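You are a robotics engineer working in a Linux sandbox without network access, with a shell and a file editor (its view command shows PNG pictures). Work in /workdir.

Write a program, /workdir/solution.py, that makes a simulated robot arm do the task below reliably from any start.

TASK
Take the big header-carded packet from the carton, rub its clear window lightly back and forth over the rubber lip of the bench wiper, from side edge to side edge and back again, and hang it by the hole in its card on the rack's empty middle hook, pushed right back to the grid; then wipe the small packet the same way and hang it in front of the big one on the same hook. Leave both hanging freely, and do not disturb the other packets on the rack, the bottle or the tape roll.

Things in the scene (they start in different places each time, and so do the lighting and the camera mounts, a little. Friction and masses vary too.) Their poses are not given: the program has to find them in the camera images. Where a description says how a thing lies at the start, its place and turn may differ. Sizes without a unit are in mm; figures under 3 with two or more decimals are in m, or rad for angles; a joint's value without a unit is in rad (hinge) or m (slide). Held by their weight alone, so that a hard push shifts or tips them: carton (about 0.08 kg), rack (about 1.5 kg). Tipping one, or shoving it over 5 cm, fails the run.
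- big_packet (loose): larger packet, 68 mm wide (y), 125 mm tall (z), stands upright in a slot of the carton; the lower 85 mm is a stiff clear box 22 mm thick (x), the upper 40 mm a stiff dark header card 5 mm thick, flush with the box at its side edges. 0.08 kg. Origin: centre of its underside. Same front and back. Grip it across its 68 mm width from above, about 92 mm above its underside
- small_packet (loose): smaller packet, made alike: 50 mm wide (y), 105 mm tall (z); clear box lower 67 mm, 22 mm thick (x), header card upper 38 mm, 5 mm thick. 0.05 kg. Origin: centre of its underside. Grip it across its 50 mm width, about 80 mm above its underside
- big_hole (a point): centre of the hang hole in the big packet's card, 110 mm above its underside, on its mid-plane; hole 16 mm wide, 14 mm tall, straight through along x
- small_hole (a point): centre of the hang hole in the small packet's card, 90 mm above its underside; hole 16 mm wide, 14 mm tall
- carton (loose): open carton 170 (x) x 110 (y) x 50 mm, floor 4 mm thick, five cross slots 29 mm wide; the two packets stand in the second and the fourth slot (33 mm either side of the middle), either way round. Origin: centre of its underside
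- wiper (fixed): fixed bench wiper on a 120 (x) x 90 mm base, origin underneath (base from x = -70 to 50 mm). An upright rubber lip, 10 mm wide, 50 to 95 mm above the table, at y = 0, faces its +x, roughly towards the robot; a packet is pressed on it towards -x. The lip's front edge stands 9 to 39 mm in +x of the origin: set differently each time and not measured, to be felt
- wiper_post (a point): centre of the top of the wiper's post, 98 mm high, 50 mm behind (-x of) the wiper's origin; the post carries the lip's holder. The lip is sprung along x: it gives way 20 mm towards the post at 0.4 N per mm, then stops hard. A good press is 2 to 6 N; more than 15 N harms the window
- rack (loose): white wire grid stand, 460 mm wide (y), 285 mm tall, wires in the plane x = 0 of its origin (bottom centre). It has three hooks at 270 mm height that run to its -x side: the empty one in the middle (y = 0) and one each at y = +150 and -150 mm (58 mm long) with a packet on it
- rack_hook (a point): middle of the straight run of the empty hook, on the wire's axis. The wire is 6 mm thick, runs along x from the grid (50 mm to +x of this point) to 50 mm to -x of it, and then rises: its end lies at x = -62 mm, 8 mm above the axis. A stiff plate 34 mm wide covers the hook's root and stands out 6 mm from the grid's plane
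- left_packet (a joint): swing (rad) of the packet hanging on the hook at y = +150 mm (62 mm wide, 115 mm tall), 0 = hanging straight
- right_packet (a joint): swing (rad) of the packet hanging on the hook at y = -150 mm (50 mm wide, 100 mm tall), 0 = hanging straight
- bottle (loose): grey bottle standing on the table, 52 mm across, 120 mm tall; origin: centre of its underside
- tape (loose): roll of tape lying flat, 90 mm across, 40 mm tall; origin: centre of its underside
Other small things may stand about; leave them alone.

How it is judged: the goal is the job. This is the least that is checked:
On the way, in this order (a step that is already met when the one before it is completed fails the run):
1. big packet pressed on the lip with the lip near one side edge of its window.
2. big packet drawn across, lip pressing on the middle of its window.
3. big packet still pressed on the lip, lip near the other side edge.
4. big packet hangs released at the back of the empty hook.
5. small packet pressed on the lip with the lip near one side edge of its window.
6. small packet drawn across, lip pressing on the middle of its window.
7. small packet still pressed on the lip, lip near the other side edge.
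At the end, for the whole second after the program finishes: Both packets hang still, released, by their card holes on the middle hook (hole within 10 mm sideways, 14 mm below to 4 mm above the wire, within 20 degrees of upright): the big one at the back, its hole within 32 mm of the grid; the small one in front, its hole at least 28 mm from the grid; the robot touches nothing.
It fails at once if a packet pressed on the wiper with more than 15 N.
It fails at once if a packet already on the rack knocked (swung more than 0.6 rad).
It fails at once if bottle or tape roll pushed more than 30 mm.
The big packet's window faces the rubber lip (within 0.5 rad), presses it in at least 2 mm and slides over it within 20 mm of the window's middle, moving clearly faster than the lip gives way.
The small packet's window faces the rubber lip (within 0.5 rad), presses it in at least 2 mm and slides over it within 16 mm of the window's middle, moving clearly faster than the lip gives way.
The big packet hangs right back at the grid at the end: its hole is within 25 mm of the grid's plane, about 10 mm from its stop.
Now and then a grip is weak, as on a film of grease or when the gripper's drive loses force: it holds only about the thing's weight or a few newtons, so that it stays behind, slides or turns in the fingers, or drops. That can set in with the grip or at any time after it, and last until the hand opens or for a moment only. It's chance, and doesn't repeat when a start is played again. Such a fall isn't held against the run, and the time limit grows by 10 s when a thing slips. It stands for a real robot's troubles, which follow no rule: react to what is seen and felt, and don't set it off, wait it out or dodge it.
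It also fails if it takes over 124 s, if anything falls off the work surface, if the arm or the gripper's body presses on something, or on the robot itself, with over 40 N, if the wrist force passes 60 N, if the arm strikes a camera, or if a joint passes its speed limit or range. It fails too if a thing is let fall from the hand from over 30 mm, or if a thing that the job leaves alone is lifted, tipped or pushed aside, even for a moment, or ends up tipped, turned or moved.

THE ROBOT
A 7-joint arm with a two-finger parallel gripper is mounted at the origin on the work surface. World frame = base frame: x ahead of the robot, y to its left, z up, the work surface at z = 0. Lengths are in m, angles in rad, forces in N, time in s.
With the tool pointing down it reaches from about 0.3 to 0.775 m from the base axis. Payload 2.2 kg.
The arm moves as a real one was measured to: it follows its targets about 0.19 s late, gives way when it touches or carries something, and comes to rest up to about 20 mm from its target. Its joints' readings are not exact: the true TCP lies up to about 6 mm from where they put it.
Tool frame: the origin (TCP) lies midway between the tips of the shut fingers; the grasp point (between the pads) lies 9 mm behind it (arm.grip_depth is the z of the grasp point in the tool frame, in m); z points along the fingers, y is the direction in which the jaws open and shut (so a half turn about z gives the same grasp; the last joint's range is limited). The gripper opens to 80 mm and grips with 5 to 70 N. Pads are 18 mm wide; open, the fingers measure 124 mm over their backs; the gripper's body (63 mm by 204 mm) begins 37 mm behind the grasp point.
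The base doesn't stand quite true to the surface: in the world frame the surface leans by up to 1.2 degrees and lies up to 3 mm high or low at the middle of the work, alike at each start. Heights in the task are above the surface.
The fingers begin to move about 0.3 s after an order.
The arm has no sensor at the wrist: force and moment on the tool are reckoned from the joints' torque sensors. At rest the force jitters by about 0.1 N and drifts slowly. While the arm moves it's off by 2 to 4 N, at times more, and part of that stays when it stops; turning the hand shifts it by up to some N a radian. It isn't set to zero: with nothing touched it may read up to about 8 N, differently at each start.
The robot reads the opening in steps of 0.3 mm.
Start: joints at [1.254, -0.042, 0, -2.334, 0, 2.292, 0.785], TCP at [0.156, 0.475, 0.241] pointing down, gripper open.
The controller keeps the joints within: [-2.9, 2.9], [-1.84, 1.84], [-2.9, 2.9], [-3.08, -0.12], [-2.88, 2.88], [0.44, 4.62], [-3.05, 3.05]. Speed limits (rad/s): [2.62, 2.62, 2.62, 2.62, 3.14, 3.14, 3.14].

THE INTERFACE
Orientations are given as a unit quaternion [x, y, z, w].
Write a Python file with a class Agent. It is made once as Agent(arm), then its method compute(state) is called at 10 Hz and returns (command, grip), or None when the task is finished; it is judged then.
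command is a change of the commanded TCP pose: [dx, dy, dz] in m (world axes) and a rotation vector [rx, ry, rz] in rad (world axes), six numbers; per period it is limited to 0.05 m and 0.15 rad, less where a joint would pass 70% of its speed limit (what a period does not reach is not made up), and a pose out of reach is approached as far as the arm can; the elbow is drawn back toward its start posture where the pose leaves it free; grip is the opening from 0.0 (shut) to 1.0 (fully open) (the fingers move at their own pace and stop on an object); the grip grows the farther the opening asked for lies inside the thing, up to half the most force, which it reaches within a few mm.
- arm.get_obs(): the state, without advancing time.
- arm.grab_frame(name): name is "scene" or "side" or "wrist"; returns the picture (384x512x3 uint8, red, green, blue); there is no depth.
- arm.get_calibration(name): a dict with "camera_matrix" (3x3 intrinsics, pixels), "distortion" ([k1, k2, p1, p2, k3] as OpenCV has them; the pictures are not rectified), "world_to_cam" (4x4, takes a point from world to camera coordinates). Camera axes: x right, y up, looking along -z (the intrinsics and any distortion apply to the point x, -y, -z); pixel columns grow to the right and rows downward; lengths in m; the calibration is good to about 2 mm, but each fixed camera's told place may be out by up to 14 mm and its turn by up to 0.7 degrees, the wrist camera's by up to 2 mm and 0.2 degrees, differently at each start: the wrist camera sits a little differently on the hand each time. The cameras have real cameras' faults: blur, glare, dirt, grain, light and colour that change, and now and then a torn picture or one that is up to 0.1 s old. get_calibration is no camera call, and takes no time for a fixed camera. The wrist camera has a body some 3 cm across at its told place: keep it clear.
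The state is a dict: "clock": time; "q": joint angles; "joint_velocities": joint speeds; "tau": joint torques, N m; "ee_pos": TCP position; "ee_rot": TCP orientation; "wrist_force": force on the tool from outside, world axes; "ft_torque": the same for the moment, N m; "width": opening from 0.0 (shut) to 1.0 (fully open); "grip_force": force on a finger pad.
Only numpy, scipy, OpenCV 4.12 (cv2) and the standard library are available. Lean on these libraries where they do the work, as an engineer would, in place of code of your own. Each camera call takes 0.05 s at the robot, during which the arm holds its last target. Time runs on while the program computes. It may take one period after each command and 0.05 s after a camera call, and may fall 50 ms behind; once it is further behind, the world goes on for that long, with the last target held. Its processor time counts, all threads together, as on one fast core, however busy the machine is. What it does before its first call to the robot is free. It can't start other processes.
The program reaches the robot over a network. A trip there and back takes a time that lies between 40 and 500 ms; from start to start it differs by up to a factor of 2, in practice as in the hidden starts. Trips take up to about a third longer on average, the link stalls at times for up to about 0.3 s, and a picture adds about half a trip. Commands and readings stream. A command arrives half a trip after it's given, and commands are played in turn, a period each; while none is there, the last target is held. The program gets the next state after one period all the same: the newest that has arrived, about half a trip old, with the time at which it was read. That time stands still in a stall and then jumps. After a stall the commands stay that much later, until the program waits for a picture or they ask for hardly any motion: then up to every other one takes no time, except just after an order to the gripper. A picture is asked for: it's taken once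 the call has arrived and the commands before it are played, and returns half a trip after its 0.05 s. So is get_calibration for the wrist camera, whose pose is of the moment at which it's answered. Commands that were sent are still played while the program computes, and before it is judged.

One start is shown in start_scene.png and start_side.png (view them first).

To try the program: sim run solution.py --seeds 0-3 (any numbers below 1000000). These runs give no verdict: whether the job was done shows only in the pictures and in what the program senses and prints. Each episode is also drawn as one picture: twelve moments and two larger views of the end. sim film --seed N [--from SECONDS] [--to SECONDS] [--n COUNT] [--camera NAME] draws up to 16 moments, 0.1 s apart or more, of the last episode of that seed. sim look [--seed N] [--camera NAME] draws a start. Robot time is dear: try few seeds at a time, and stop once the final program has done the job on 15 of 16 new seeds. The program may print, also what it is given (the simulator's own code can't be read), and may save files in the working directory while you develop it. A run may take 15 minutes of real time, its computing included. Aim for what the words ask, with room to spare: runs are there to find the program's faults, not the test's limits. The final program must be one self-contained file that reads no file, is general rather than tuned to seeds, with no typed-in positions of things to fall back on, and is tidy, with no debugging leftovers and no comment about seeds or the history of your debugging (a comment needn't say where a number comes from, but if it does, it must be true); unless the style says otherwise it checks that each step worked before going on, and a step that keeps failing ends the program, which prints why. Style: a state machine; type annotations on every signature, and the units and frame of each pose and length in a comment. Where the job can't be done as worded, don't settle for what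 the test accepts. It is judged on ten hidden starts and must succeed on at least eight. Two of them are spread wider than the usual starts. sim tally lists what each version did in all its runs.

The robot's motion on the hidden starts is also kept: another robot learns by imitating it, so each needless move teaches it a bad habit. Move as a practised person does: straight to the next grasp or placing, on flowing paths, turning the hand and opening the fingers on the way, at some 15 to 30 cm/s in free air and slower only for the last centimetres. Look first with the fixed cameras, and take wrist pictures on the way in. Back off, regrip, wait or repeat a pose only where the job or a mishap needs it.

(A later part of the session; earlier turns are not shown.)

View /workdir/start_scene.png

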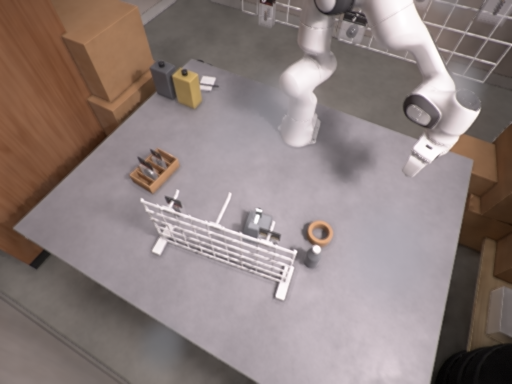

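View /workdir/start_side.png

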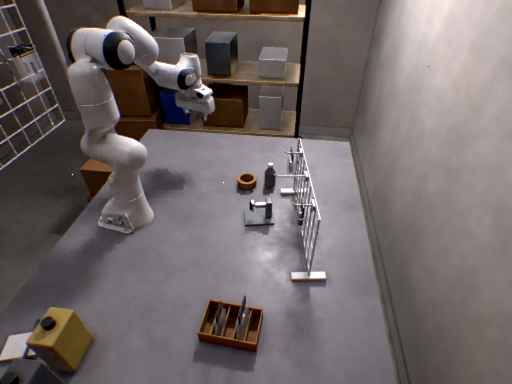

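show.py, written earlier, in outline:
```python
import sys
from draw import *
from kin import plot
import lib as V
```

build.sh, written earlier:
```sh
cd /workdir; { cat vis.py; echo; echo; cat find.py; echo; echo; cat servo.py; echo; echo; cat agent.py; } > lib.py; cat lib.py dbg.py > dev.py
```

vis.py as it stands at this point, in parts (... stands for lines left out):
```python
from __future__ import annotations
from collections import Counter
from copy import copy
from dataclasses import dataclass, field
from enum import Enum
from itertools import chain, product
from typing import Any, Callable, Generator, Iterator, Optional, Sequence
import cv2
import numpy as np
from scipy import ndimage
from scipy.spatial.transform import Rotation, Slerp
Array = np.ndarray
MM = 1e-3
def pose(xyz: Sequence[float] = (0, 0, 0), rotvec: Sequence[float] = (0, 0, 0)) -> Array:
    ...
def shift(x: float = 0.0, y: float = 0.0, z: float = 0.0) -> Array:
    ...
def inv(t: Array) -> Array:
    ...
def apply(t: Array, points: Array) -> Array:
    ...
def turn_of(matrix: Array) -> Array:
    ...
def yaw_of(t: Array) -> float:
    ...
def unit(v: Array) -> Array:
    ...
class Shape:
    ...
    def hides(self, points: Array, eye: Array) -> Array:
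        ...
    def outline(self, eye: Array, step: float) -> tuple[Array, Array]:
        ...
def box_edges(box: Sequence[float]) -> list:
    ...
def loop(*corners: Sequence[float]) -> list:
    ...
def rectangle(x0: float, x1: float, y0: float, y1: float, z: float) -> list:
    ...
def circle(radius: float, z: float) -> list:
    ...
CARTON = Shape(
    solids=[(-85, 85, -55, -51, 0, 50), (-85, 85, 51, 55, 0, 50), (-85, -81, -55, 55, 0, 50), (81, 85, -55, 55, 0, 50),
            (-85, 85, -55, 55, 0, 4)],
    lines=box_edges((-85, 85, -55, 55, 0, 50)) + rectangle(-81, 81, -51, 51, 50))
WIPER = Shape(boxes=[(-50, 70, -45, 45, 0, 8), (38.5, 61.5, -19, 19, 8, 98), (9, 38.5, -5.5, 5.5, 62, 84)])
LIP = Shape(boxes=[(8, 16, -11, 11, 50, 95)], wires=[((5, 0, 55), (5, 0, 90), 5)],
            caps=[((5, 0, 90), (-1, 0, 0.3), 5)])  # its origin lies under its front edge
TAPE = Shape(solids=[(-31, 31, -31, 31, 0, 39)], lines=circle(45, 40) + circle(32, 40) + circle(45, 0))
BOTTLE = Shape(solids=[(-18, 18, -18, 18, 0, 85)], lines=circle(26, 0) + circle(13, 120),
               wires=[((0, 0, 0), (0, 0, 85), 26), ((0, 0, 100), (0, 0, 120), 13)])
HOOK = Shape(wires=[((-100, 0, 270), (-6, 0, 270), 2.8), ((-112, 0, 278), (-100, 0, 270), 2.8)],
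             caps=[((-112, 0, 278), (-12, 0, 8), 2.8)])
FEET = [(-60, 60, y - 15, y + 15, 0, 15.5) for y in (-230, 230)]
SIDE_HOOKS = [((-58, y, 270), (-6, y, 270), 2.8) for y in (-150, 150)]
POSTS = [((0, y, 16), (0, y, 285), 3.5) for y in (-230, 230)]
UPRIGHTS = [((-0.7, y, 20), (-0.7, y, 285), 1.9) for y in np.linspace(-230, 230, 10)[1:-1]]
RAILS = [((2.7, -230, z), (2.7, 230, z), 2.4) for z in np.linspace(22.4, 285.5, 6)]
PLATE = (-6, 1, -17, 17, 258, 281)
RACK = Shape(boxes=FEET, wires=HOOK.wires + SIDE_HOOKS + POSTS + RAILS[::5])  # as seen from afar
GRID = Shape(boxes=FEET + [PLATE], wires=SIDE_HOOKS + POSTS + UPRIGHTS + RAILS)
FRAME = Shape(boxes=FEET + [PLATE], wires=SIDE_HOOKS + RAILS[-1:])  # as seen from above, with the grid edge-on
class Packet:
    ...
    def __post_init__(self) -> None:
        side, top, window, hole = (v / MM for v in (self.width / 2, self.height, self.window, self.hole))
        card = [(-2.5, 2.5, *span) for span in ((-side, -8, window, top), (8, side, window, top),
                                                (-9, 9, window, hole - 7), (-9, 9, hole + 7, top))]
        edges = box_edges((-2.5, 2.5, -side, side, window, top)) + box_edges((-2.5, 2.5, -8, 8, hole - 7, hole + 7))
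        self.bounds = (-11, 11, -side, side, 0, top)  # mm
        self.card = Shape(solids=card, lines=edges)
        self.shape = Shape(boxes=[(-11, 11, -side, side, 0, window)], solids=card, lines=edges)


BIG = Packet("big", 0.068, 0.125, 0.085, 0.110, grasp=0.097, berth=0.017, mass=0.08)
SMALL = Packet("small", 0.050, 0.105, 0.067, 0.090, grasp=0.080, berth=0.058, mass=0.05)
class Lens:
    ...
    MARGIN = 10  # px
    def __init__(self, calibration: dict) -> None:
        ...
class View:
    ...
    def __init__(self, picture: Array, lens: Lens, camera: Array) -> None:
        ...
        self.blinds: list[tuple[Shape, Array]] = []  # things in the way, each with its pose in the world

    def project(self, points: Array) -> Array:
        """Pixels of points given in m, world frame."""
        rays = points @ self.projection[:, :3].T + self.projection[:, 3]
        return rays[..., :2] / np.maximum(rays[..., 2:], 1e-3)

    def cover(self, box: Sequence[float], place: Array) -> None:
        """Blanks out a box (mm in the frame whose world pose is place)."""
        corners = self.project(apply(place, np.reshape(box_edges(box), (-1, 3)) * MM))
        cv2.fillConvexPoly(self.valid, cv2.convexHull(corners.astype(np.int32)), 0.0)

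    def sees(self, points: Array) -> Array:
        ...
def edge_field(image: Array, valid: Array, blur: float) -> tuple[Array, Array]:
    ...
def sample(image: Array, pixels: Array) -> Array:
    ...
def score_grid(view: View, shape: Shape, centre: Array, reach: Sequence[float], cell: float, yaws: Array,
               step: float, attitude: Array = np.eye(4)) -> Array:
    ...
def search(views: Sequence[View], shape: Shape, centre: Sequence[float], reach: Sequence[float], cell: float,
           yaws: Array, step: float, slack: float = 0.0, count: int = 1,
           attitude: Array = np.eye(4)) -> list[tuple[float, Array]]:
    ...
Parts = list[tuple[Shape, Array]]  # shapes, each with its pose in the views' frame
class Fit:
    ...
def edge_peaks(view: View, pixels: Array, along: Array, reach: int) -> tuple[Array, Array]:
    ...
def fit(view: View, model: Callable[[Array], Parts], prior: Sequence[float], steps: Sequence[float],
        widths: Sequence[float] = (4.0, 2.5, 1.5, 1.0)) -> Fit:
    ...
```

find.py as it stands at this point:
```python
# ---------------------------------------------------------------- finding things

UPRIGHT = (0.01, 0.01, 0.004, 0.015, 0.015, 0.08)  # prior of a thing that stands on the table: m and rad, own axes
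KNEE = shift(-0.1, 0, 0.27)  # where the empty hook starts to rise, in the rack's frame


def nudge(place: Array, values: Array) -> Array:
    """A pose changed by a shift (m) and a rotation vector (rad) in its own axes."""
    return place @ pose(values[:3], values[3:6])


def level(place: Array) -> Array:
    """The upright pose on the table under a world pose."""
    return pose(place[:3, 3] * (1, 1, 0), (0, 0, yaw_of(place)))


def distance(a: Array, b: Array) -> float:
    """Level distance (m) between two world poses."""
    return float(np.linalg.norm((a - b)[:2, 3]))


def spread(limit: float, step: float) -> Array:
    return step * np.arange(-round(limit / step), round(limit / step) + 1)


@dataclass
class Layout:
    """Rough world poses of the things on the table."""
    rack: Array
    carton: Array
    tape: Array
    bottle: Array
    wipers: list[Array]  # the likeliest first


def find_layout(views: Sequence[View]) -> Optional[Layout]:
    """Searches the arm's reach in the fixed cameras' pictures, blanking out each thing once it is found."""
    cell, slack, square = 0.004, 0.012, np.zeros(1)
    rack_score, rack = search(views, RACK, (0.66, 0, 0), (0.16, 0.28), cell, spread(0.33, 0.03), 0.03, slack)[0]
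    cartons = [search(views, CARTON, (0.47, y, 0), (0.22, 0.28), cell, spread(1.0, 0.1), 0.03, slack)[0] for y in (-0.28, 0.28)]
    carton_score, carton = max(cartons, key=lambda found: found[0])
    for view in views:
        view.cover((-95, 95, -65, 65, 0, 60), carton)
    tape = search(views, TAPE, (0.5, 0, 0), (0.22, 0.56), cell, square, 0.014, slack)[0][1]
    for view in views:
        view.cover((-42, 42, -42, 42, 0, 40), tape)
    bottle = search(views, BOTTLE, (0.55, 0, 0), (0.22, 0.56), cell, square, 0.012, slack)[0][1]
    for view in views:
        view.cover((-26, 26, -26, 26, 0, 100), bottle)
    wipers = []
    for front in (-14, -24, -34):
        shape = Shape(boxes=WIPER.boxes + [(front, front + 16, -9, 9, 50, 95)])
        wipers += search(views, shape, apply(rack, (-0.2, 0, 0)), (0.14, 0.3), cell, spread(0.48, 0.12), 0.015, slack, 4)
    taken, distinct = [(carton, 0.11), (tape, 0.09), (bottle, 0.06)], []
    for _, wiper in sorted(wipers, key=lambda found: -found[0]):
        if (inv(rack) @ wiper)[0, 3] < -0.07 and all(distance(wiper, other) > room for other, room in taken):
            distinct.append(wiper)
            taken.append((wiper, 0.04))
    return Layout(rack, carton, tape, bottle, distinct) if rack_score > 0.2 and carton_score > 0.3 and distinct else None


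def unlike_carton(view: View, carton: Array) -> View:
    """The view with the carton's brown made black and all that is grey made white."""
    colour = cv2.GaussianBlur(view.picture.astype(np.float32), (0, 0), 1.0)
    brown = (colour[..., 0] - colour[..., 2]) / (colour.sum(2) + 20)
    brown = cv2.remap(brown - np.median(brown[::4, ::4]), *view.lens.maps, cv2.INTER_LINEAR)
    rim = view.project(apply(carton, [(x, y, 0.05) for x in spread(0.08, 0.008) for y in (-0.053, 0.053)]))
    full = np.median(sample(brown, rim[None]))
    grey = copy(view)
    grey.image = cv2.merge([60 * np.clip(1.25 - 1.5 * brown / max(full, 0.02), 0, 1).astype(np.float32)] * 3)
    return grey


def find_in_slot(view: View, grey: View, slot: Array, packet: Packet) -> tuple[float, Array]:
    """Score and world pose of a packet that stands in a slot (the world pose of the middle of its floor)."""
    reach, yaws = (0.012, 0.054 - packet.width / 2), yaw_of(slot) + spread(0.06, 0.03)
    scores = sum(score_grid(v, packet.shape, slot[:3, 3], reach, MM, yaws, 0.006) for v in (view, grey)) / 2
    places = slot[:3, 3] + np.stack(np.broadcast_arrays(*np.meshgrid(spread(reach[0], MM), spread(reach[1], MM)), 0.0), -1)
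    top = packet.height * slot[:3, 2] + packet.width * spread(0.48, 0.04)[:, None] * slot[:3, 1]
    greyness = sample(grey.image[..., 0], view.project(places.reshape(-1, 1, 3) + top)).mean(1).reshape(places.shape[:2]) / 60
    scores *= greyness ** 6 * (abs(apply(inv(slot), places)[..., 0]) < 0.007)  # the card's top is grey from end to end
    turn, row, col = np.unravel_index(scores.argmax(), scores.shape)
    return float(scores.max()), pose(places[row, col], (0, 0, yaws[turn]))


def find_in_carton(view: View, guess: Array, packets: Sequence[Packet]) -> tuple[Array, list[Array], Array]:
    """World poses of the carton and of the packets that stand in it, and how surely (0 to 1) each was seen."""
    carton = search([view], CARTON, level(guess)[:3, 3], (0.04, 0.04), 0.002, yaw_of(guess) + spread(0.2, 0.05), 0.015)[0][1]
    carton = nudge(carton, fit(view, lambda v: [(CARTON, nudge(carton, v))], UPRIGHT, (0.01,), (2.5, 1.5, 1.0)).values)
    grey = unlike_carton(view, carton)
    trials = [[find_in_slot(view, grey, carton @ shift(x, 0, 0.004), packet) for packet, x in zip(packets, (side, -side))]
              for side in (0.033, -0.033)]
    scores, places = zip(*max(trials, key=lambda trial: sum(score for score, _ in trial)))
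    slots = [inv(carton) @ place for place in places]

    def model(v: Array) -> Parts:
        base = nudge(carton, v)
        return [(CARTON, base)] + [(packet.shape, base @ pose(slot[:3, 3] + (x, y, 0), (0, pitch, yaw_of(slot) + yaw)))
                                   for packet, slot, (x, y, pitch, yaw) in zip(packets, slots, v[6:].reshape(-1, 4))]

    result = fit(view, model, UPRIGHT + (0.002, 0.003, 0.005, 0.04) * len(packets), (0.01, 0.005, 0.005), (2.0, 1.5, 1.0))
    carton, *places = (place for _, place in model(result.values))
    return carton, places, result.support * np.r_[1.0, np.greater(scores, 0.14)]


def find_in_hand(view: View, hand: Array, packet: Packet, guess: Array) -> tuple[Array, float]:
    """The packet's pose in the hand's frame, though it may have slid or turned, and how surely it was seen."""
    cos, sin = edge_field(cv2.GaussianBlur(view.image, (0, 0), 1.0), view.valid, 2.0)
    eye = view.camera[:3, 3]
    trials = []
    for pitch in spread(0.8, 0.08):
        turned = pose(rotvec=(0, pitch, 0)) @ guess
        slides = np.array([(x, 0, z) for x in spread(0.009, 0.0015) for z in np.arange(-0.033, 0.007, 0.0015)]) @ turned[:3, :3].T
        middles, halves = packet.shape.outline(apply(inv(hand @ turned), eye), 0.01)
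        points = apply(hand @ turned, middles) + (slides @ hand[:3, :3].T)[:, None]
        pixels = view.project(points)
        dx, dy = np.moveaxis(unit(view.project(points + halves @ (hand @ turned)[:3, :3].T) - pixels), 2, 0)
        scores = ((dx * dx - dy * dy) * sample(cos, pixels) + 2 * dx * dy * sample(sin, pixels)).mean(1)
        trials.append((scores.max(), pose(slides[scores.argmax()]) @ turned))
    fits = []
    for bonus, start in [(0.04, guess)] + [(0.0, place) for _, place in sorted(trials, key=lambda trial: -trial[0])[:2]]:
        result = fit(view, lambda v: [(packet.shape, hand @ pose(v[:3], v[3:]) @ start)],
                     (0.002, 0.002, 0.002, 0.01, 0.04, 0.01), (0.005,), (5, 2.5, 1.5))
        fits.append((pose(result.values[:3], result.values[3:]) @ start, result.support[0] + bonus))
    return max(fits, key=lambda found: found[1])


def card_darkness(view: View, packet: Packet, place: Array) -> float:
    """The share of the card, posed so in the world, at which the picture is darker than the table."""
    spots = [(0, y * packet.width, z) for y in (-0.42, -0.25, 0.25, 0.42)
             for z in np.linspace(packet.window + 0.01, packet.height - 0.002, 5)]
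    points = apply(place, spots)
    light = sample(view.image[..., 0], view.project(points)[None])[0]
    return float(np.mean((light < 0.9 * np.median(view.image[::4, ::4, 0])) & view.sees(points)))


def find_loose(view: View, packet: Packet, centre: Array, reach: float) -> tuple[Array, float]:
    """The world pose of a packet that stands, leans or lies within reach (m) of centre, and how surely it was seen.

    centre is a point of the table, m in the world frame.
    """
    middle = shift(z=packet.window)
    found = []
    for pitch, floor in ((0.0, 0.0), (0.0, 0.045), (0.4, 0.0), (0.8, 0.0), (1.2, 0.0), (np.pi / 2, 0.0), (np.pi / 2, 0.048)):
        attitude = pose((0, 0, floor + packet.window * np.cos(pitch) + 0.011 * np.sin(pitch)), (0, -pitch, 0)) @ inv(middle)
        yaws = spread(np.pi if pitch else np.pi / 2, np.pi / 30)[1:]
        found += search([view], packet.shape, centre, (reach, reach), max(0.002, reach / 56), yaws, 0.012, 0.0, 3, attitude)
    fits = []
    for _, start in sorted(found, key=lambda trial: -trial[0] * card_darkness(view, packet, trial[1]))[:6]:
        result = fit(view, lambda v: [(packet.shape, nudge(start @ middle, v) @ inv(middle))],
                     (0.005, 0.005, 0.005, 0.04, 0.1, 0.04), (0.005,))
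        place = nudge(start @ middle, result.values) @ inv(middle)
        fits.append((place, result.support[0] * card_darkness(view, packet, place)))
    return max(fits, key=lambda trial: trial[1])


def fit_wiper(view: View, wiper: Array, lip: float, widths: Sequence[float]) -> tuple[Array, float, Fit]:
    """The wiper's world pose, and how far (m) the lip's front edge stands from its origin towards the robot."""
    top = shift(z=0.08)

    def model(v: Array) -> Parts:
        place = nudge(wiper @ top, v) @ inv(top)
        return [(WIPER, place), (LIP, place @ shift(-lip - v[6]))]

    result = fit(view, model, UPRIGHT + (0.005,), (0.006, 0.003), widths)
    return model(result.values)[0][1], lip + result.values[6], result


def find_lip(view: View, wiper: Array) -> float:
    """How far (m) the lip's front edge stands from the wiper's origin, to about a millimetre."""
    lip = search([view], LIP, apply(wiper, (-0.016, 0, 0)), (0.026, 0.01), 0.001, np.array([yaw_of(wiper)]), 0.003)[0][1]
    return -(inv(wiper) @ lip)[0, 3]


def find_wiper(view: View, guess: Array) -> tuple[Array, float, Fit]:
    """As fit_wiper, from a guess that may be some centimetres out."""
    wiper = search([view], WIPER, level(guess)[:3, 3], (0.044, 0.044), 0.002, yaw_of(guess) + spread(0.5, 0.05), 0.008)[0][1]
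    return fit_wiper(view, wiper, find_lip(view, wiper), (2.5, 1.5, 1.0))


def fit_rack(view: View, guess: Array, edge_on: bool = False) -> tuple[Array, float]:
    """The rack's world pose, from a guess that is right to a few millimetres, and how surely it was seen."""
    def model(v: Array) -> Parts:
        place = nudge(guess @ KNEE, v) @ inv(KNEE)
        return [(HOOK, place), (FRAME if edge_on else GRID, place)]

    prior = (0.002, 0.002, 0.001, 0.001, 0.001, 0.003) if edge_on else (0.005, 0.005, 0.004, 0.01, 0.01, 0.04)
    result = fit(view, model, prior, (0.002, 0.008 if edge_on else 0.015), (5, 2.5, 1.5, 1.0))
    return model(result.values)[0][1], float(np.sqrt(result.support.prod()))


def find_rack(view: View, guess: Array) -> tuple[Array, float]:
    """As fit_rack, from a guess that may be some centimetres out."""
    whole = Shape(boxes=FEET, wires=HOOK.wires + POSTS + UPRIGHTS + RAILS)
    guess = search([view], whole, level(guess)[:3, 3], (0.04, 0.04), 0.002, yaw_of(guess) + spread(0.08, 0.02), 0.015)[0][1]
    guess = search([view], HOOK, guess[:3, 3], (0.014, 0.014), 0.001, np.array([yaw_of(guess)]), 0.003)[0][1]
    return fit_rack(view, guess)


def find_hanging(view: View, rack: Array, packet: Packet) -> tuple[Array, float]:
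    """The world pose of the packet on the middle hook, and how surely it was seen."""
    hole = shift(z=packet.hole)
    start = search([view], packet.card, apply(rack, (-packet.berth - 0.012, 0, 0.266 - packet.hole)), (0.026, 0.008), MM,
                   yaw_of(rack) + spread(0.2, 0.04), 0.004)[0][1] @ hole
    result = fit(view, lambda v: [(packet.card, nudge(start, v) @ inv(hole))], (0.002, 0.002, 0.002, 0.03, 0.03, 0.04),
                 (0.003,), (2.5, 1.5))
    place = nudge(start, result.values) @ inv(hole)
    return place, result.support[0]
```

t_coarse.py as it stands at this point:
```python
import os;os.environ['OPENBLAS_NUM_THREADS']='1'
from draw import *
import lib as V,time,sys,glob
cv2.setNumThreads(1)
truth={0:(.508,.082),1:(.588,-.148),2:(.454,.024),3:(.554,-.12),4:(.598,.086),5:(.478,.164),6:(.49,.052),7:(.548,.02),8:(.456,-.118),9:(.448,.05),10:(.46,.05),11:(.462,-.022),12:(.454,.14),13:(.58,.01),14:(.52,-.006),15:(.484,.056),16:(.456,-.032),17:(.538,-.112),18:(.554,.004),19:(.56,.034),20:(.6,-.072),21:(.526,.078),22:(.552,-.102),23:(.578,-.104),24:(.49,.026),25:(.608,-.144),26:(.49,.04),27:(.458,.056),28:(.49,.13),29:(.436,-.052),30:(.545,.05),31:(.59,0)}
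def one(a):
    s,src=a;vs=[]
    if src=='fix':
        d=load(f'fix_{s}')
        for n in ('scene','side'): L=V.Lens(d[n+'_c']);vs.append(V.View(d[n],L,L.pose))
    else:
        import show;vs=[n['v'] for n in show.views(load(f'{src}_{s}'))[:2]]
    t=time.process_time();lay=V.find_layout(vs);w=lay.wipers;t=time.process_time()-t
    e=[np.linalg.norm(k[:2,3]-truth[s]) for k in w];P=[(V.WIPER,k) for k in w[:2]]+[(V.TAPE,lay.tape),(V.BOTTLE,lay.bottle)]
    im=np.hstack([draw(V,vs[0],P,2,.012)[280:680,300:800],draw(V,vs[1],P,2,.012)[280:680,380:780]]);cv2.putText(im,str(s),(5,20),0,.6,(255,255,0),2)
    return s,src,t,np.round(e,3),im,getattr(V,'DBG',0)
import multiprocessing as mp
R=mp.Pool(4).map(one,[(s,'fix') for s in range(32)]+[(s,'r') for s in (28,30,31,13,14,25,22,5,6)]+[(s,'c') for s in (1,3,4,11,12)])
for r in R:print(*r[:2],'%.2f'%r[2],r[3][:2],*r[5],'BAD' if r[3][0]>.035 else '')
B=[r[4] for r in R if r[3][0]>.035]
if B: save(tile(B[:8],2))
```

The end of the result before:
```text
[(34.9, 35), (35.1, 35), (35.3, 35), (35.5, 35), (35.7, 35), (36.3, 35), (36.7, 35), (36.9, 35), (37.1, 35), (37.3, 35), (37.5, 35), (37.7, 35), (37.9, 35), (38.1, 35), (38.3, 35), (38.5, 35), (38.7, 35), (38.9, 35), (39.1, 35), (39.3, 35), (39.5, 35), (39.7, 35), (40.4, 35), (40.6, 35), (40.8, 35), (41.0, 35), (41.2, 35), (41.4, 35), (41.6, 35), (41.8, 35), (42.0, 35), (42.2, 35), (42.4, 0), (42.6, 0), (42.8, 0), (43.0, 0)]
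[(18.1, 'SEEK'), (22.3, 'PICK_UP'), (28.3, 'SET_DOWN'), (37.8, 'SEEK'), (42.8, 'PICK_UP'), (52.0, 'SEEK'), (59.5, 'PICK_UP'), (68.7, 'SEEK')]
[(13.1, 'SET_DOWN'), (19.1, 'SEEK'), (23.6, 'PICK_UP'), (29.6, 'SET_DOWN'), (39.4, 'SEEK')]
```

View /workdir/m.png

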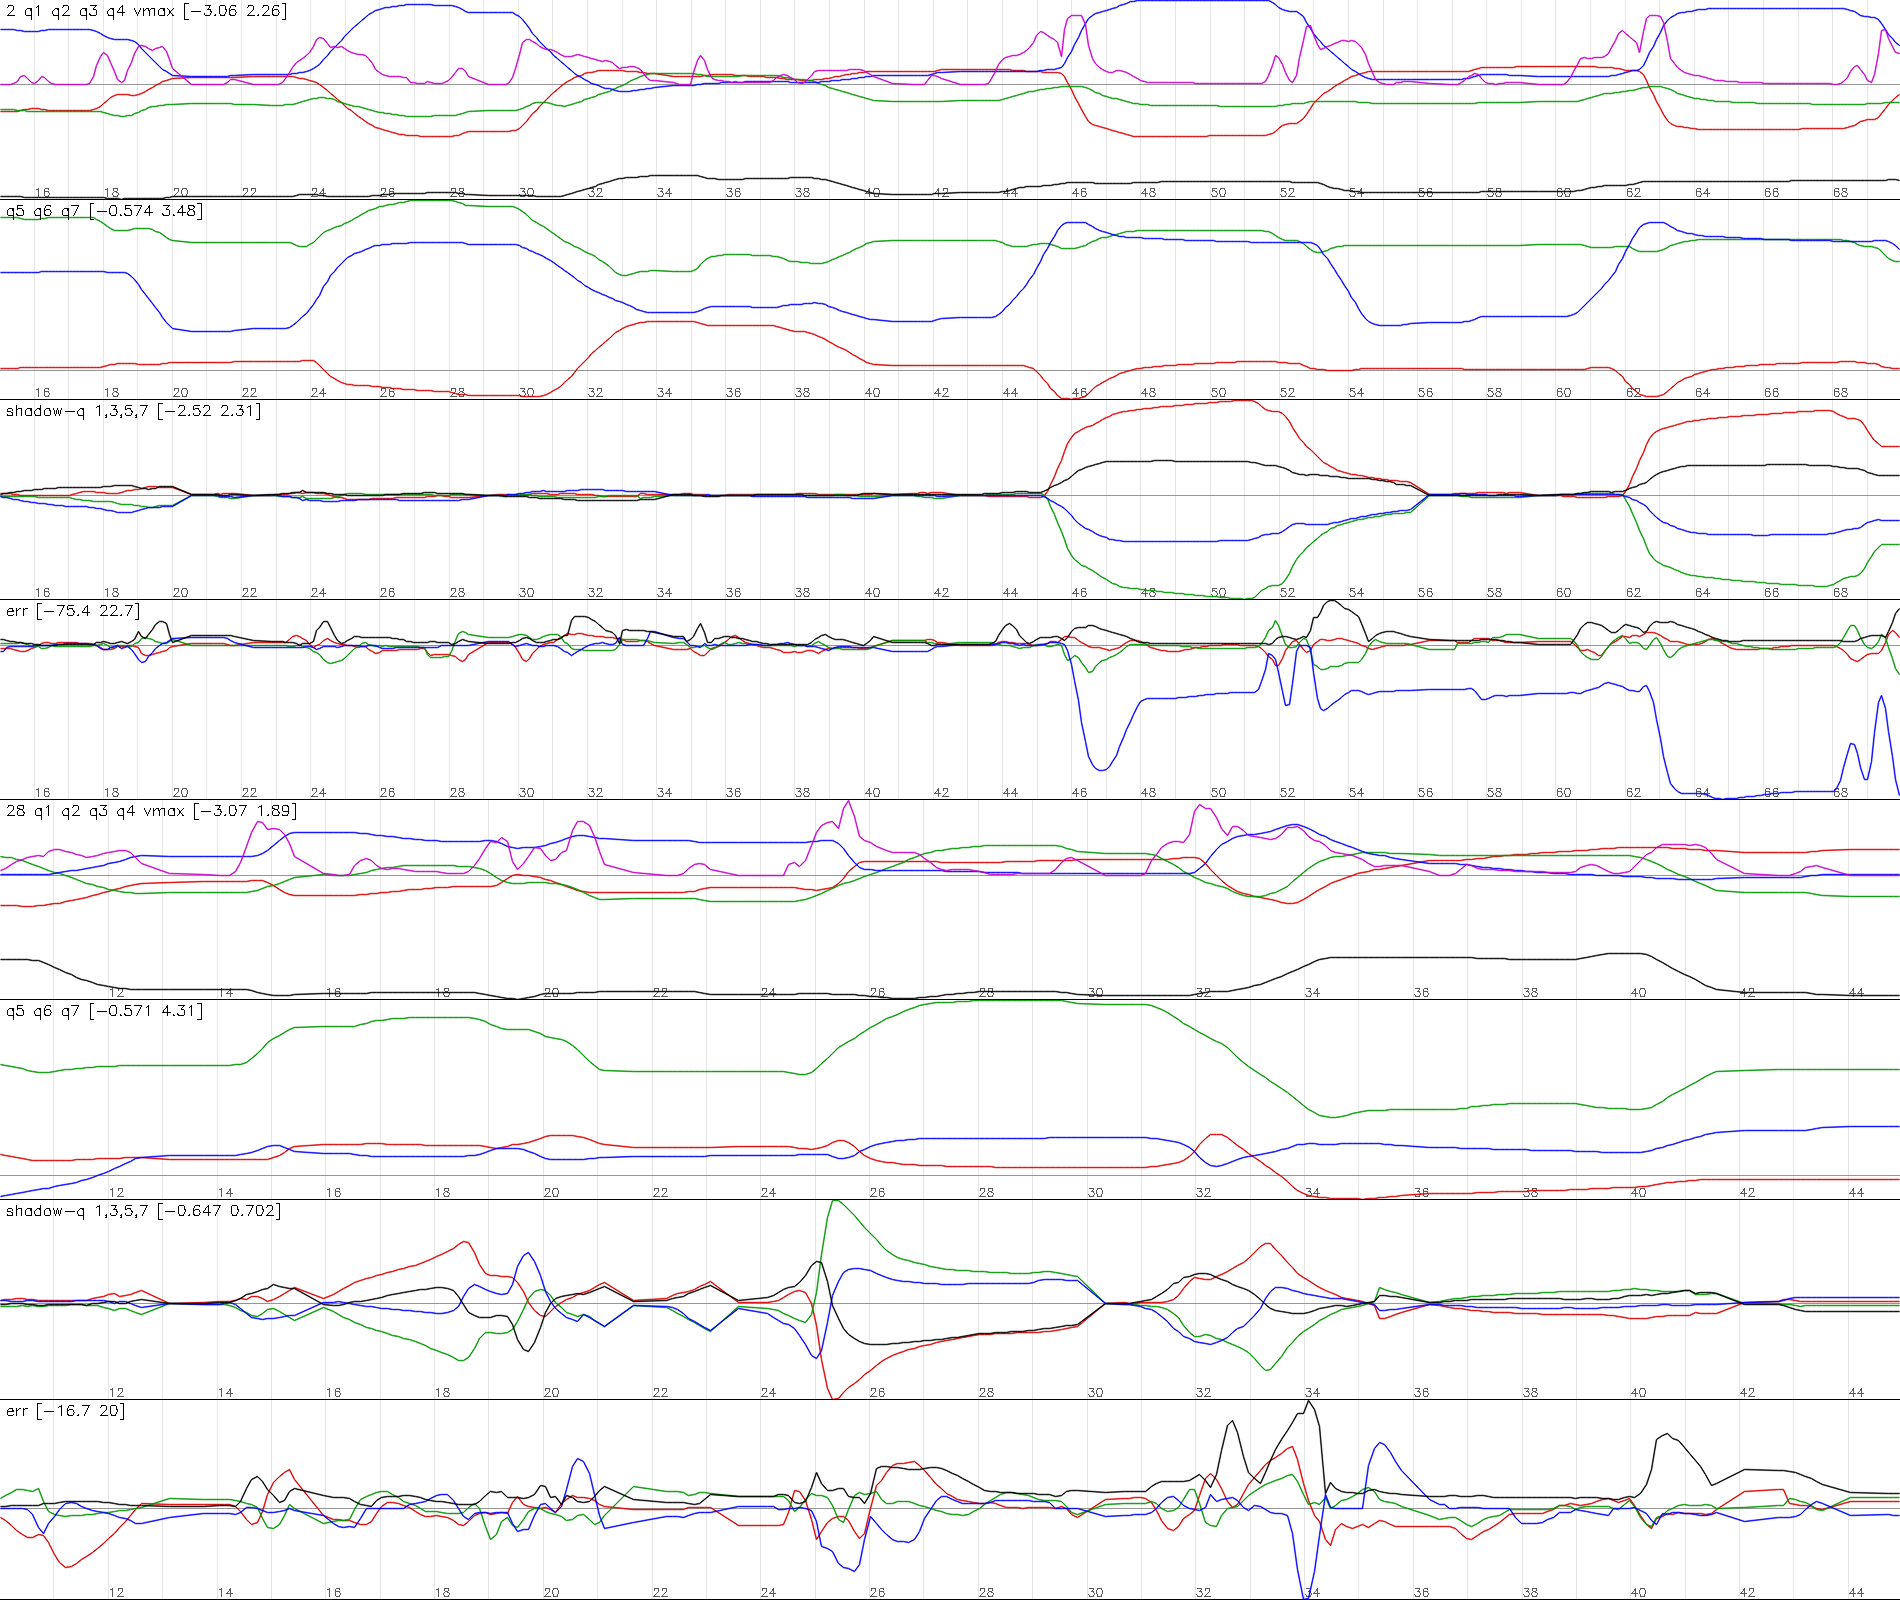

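```bash
cd /workdir; cat > t6.py <<'E'
from show import *
ims=[]
for name,k in (('r_21',0),('r_21',-1),('r_22',0),('r_22',-1),('r_31',0),('r_6',0)):
    n=[n for n in views(load(name)) if n['tag']=='held'][k];v=n['v'];T=n['P'][0][1];p=[V.SMALL,V.BIG][n['n']-1]
    Y,Z=np.meshgrid(np.arange(40,-40,-.125),np.arange(45,-15,-.125));P=np.dstack([0*Y+2.5,Y,Z+p.window*1e3])/1e3
    im=V.sample(cv2.remap(v.picture,*v.lens.maps,1),v.project(V.apply(T,P)));im=np.uint8(255*(im/255)**.6)
    for z in range(-10,45,5): cv2.line(im,(310,(45-z)*8),(330 if z else 360,(45-z)*8),(0,255,0))
    for y in range(-35,40,5): cv2.line(im,((40-y)*8,360),((40-y)*8,372),(0,255,0))
    ims.append(im)
save(tile(ims,3))
E
python3 t6.py
```

View /workdir/m.png

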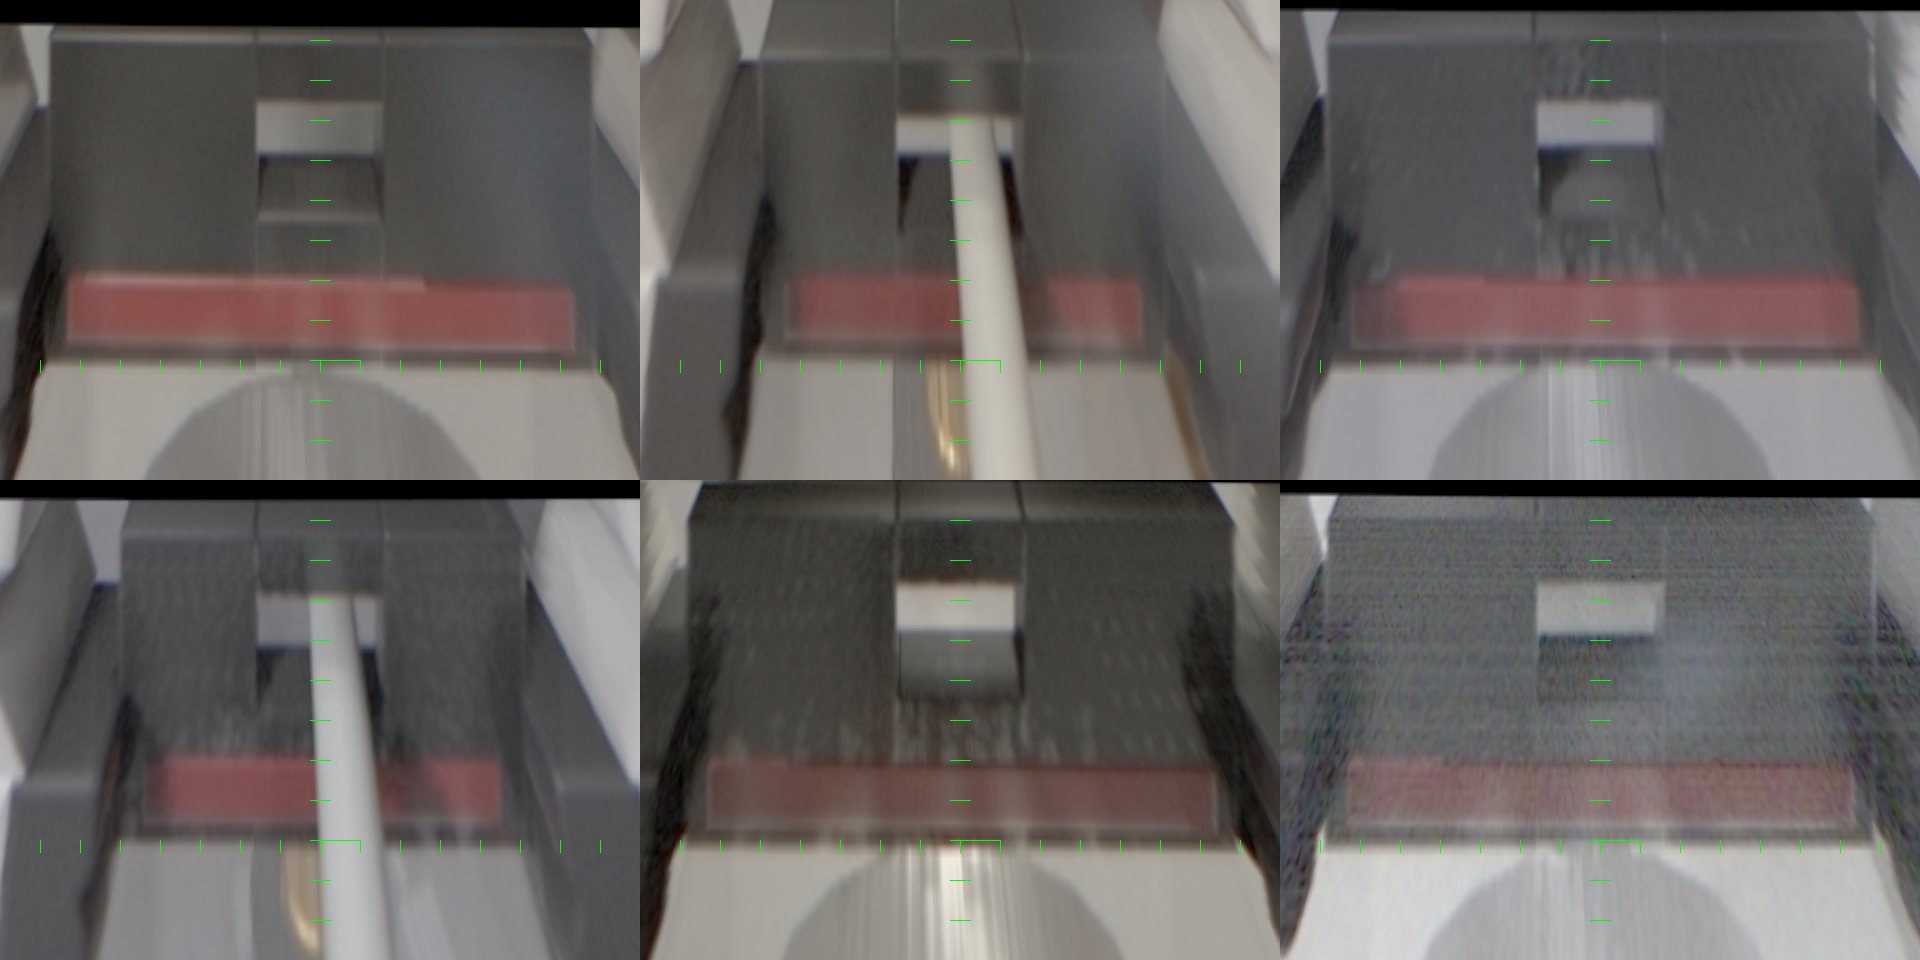

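View /workdir/m.png

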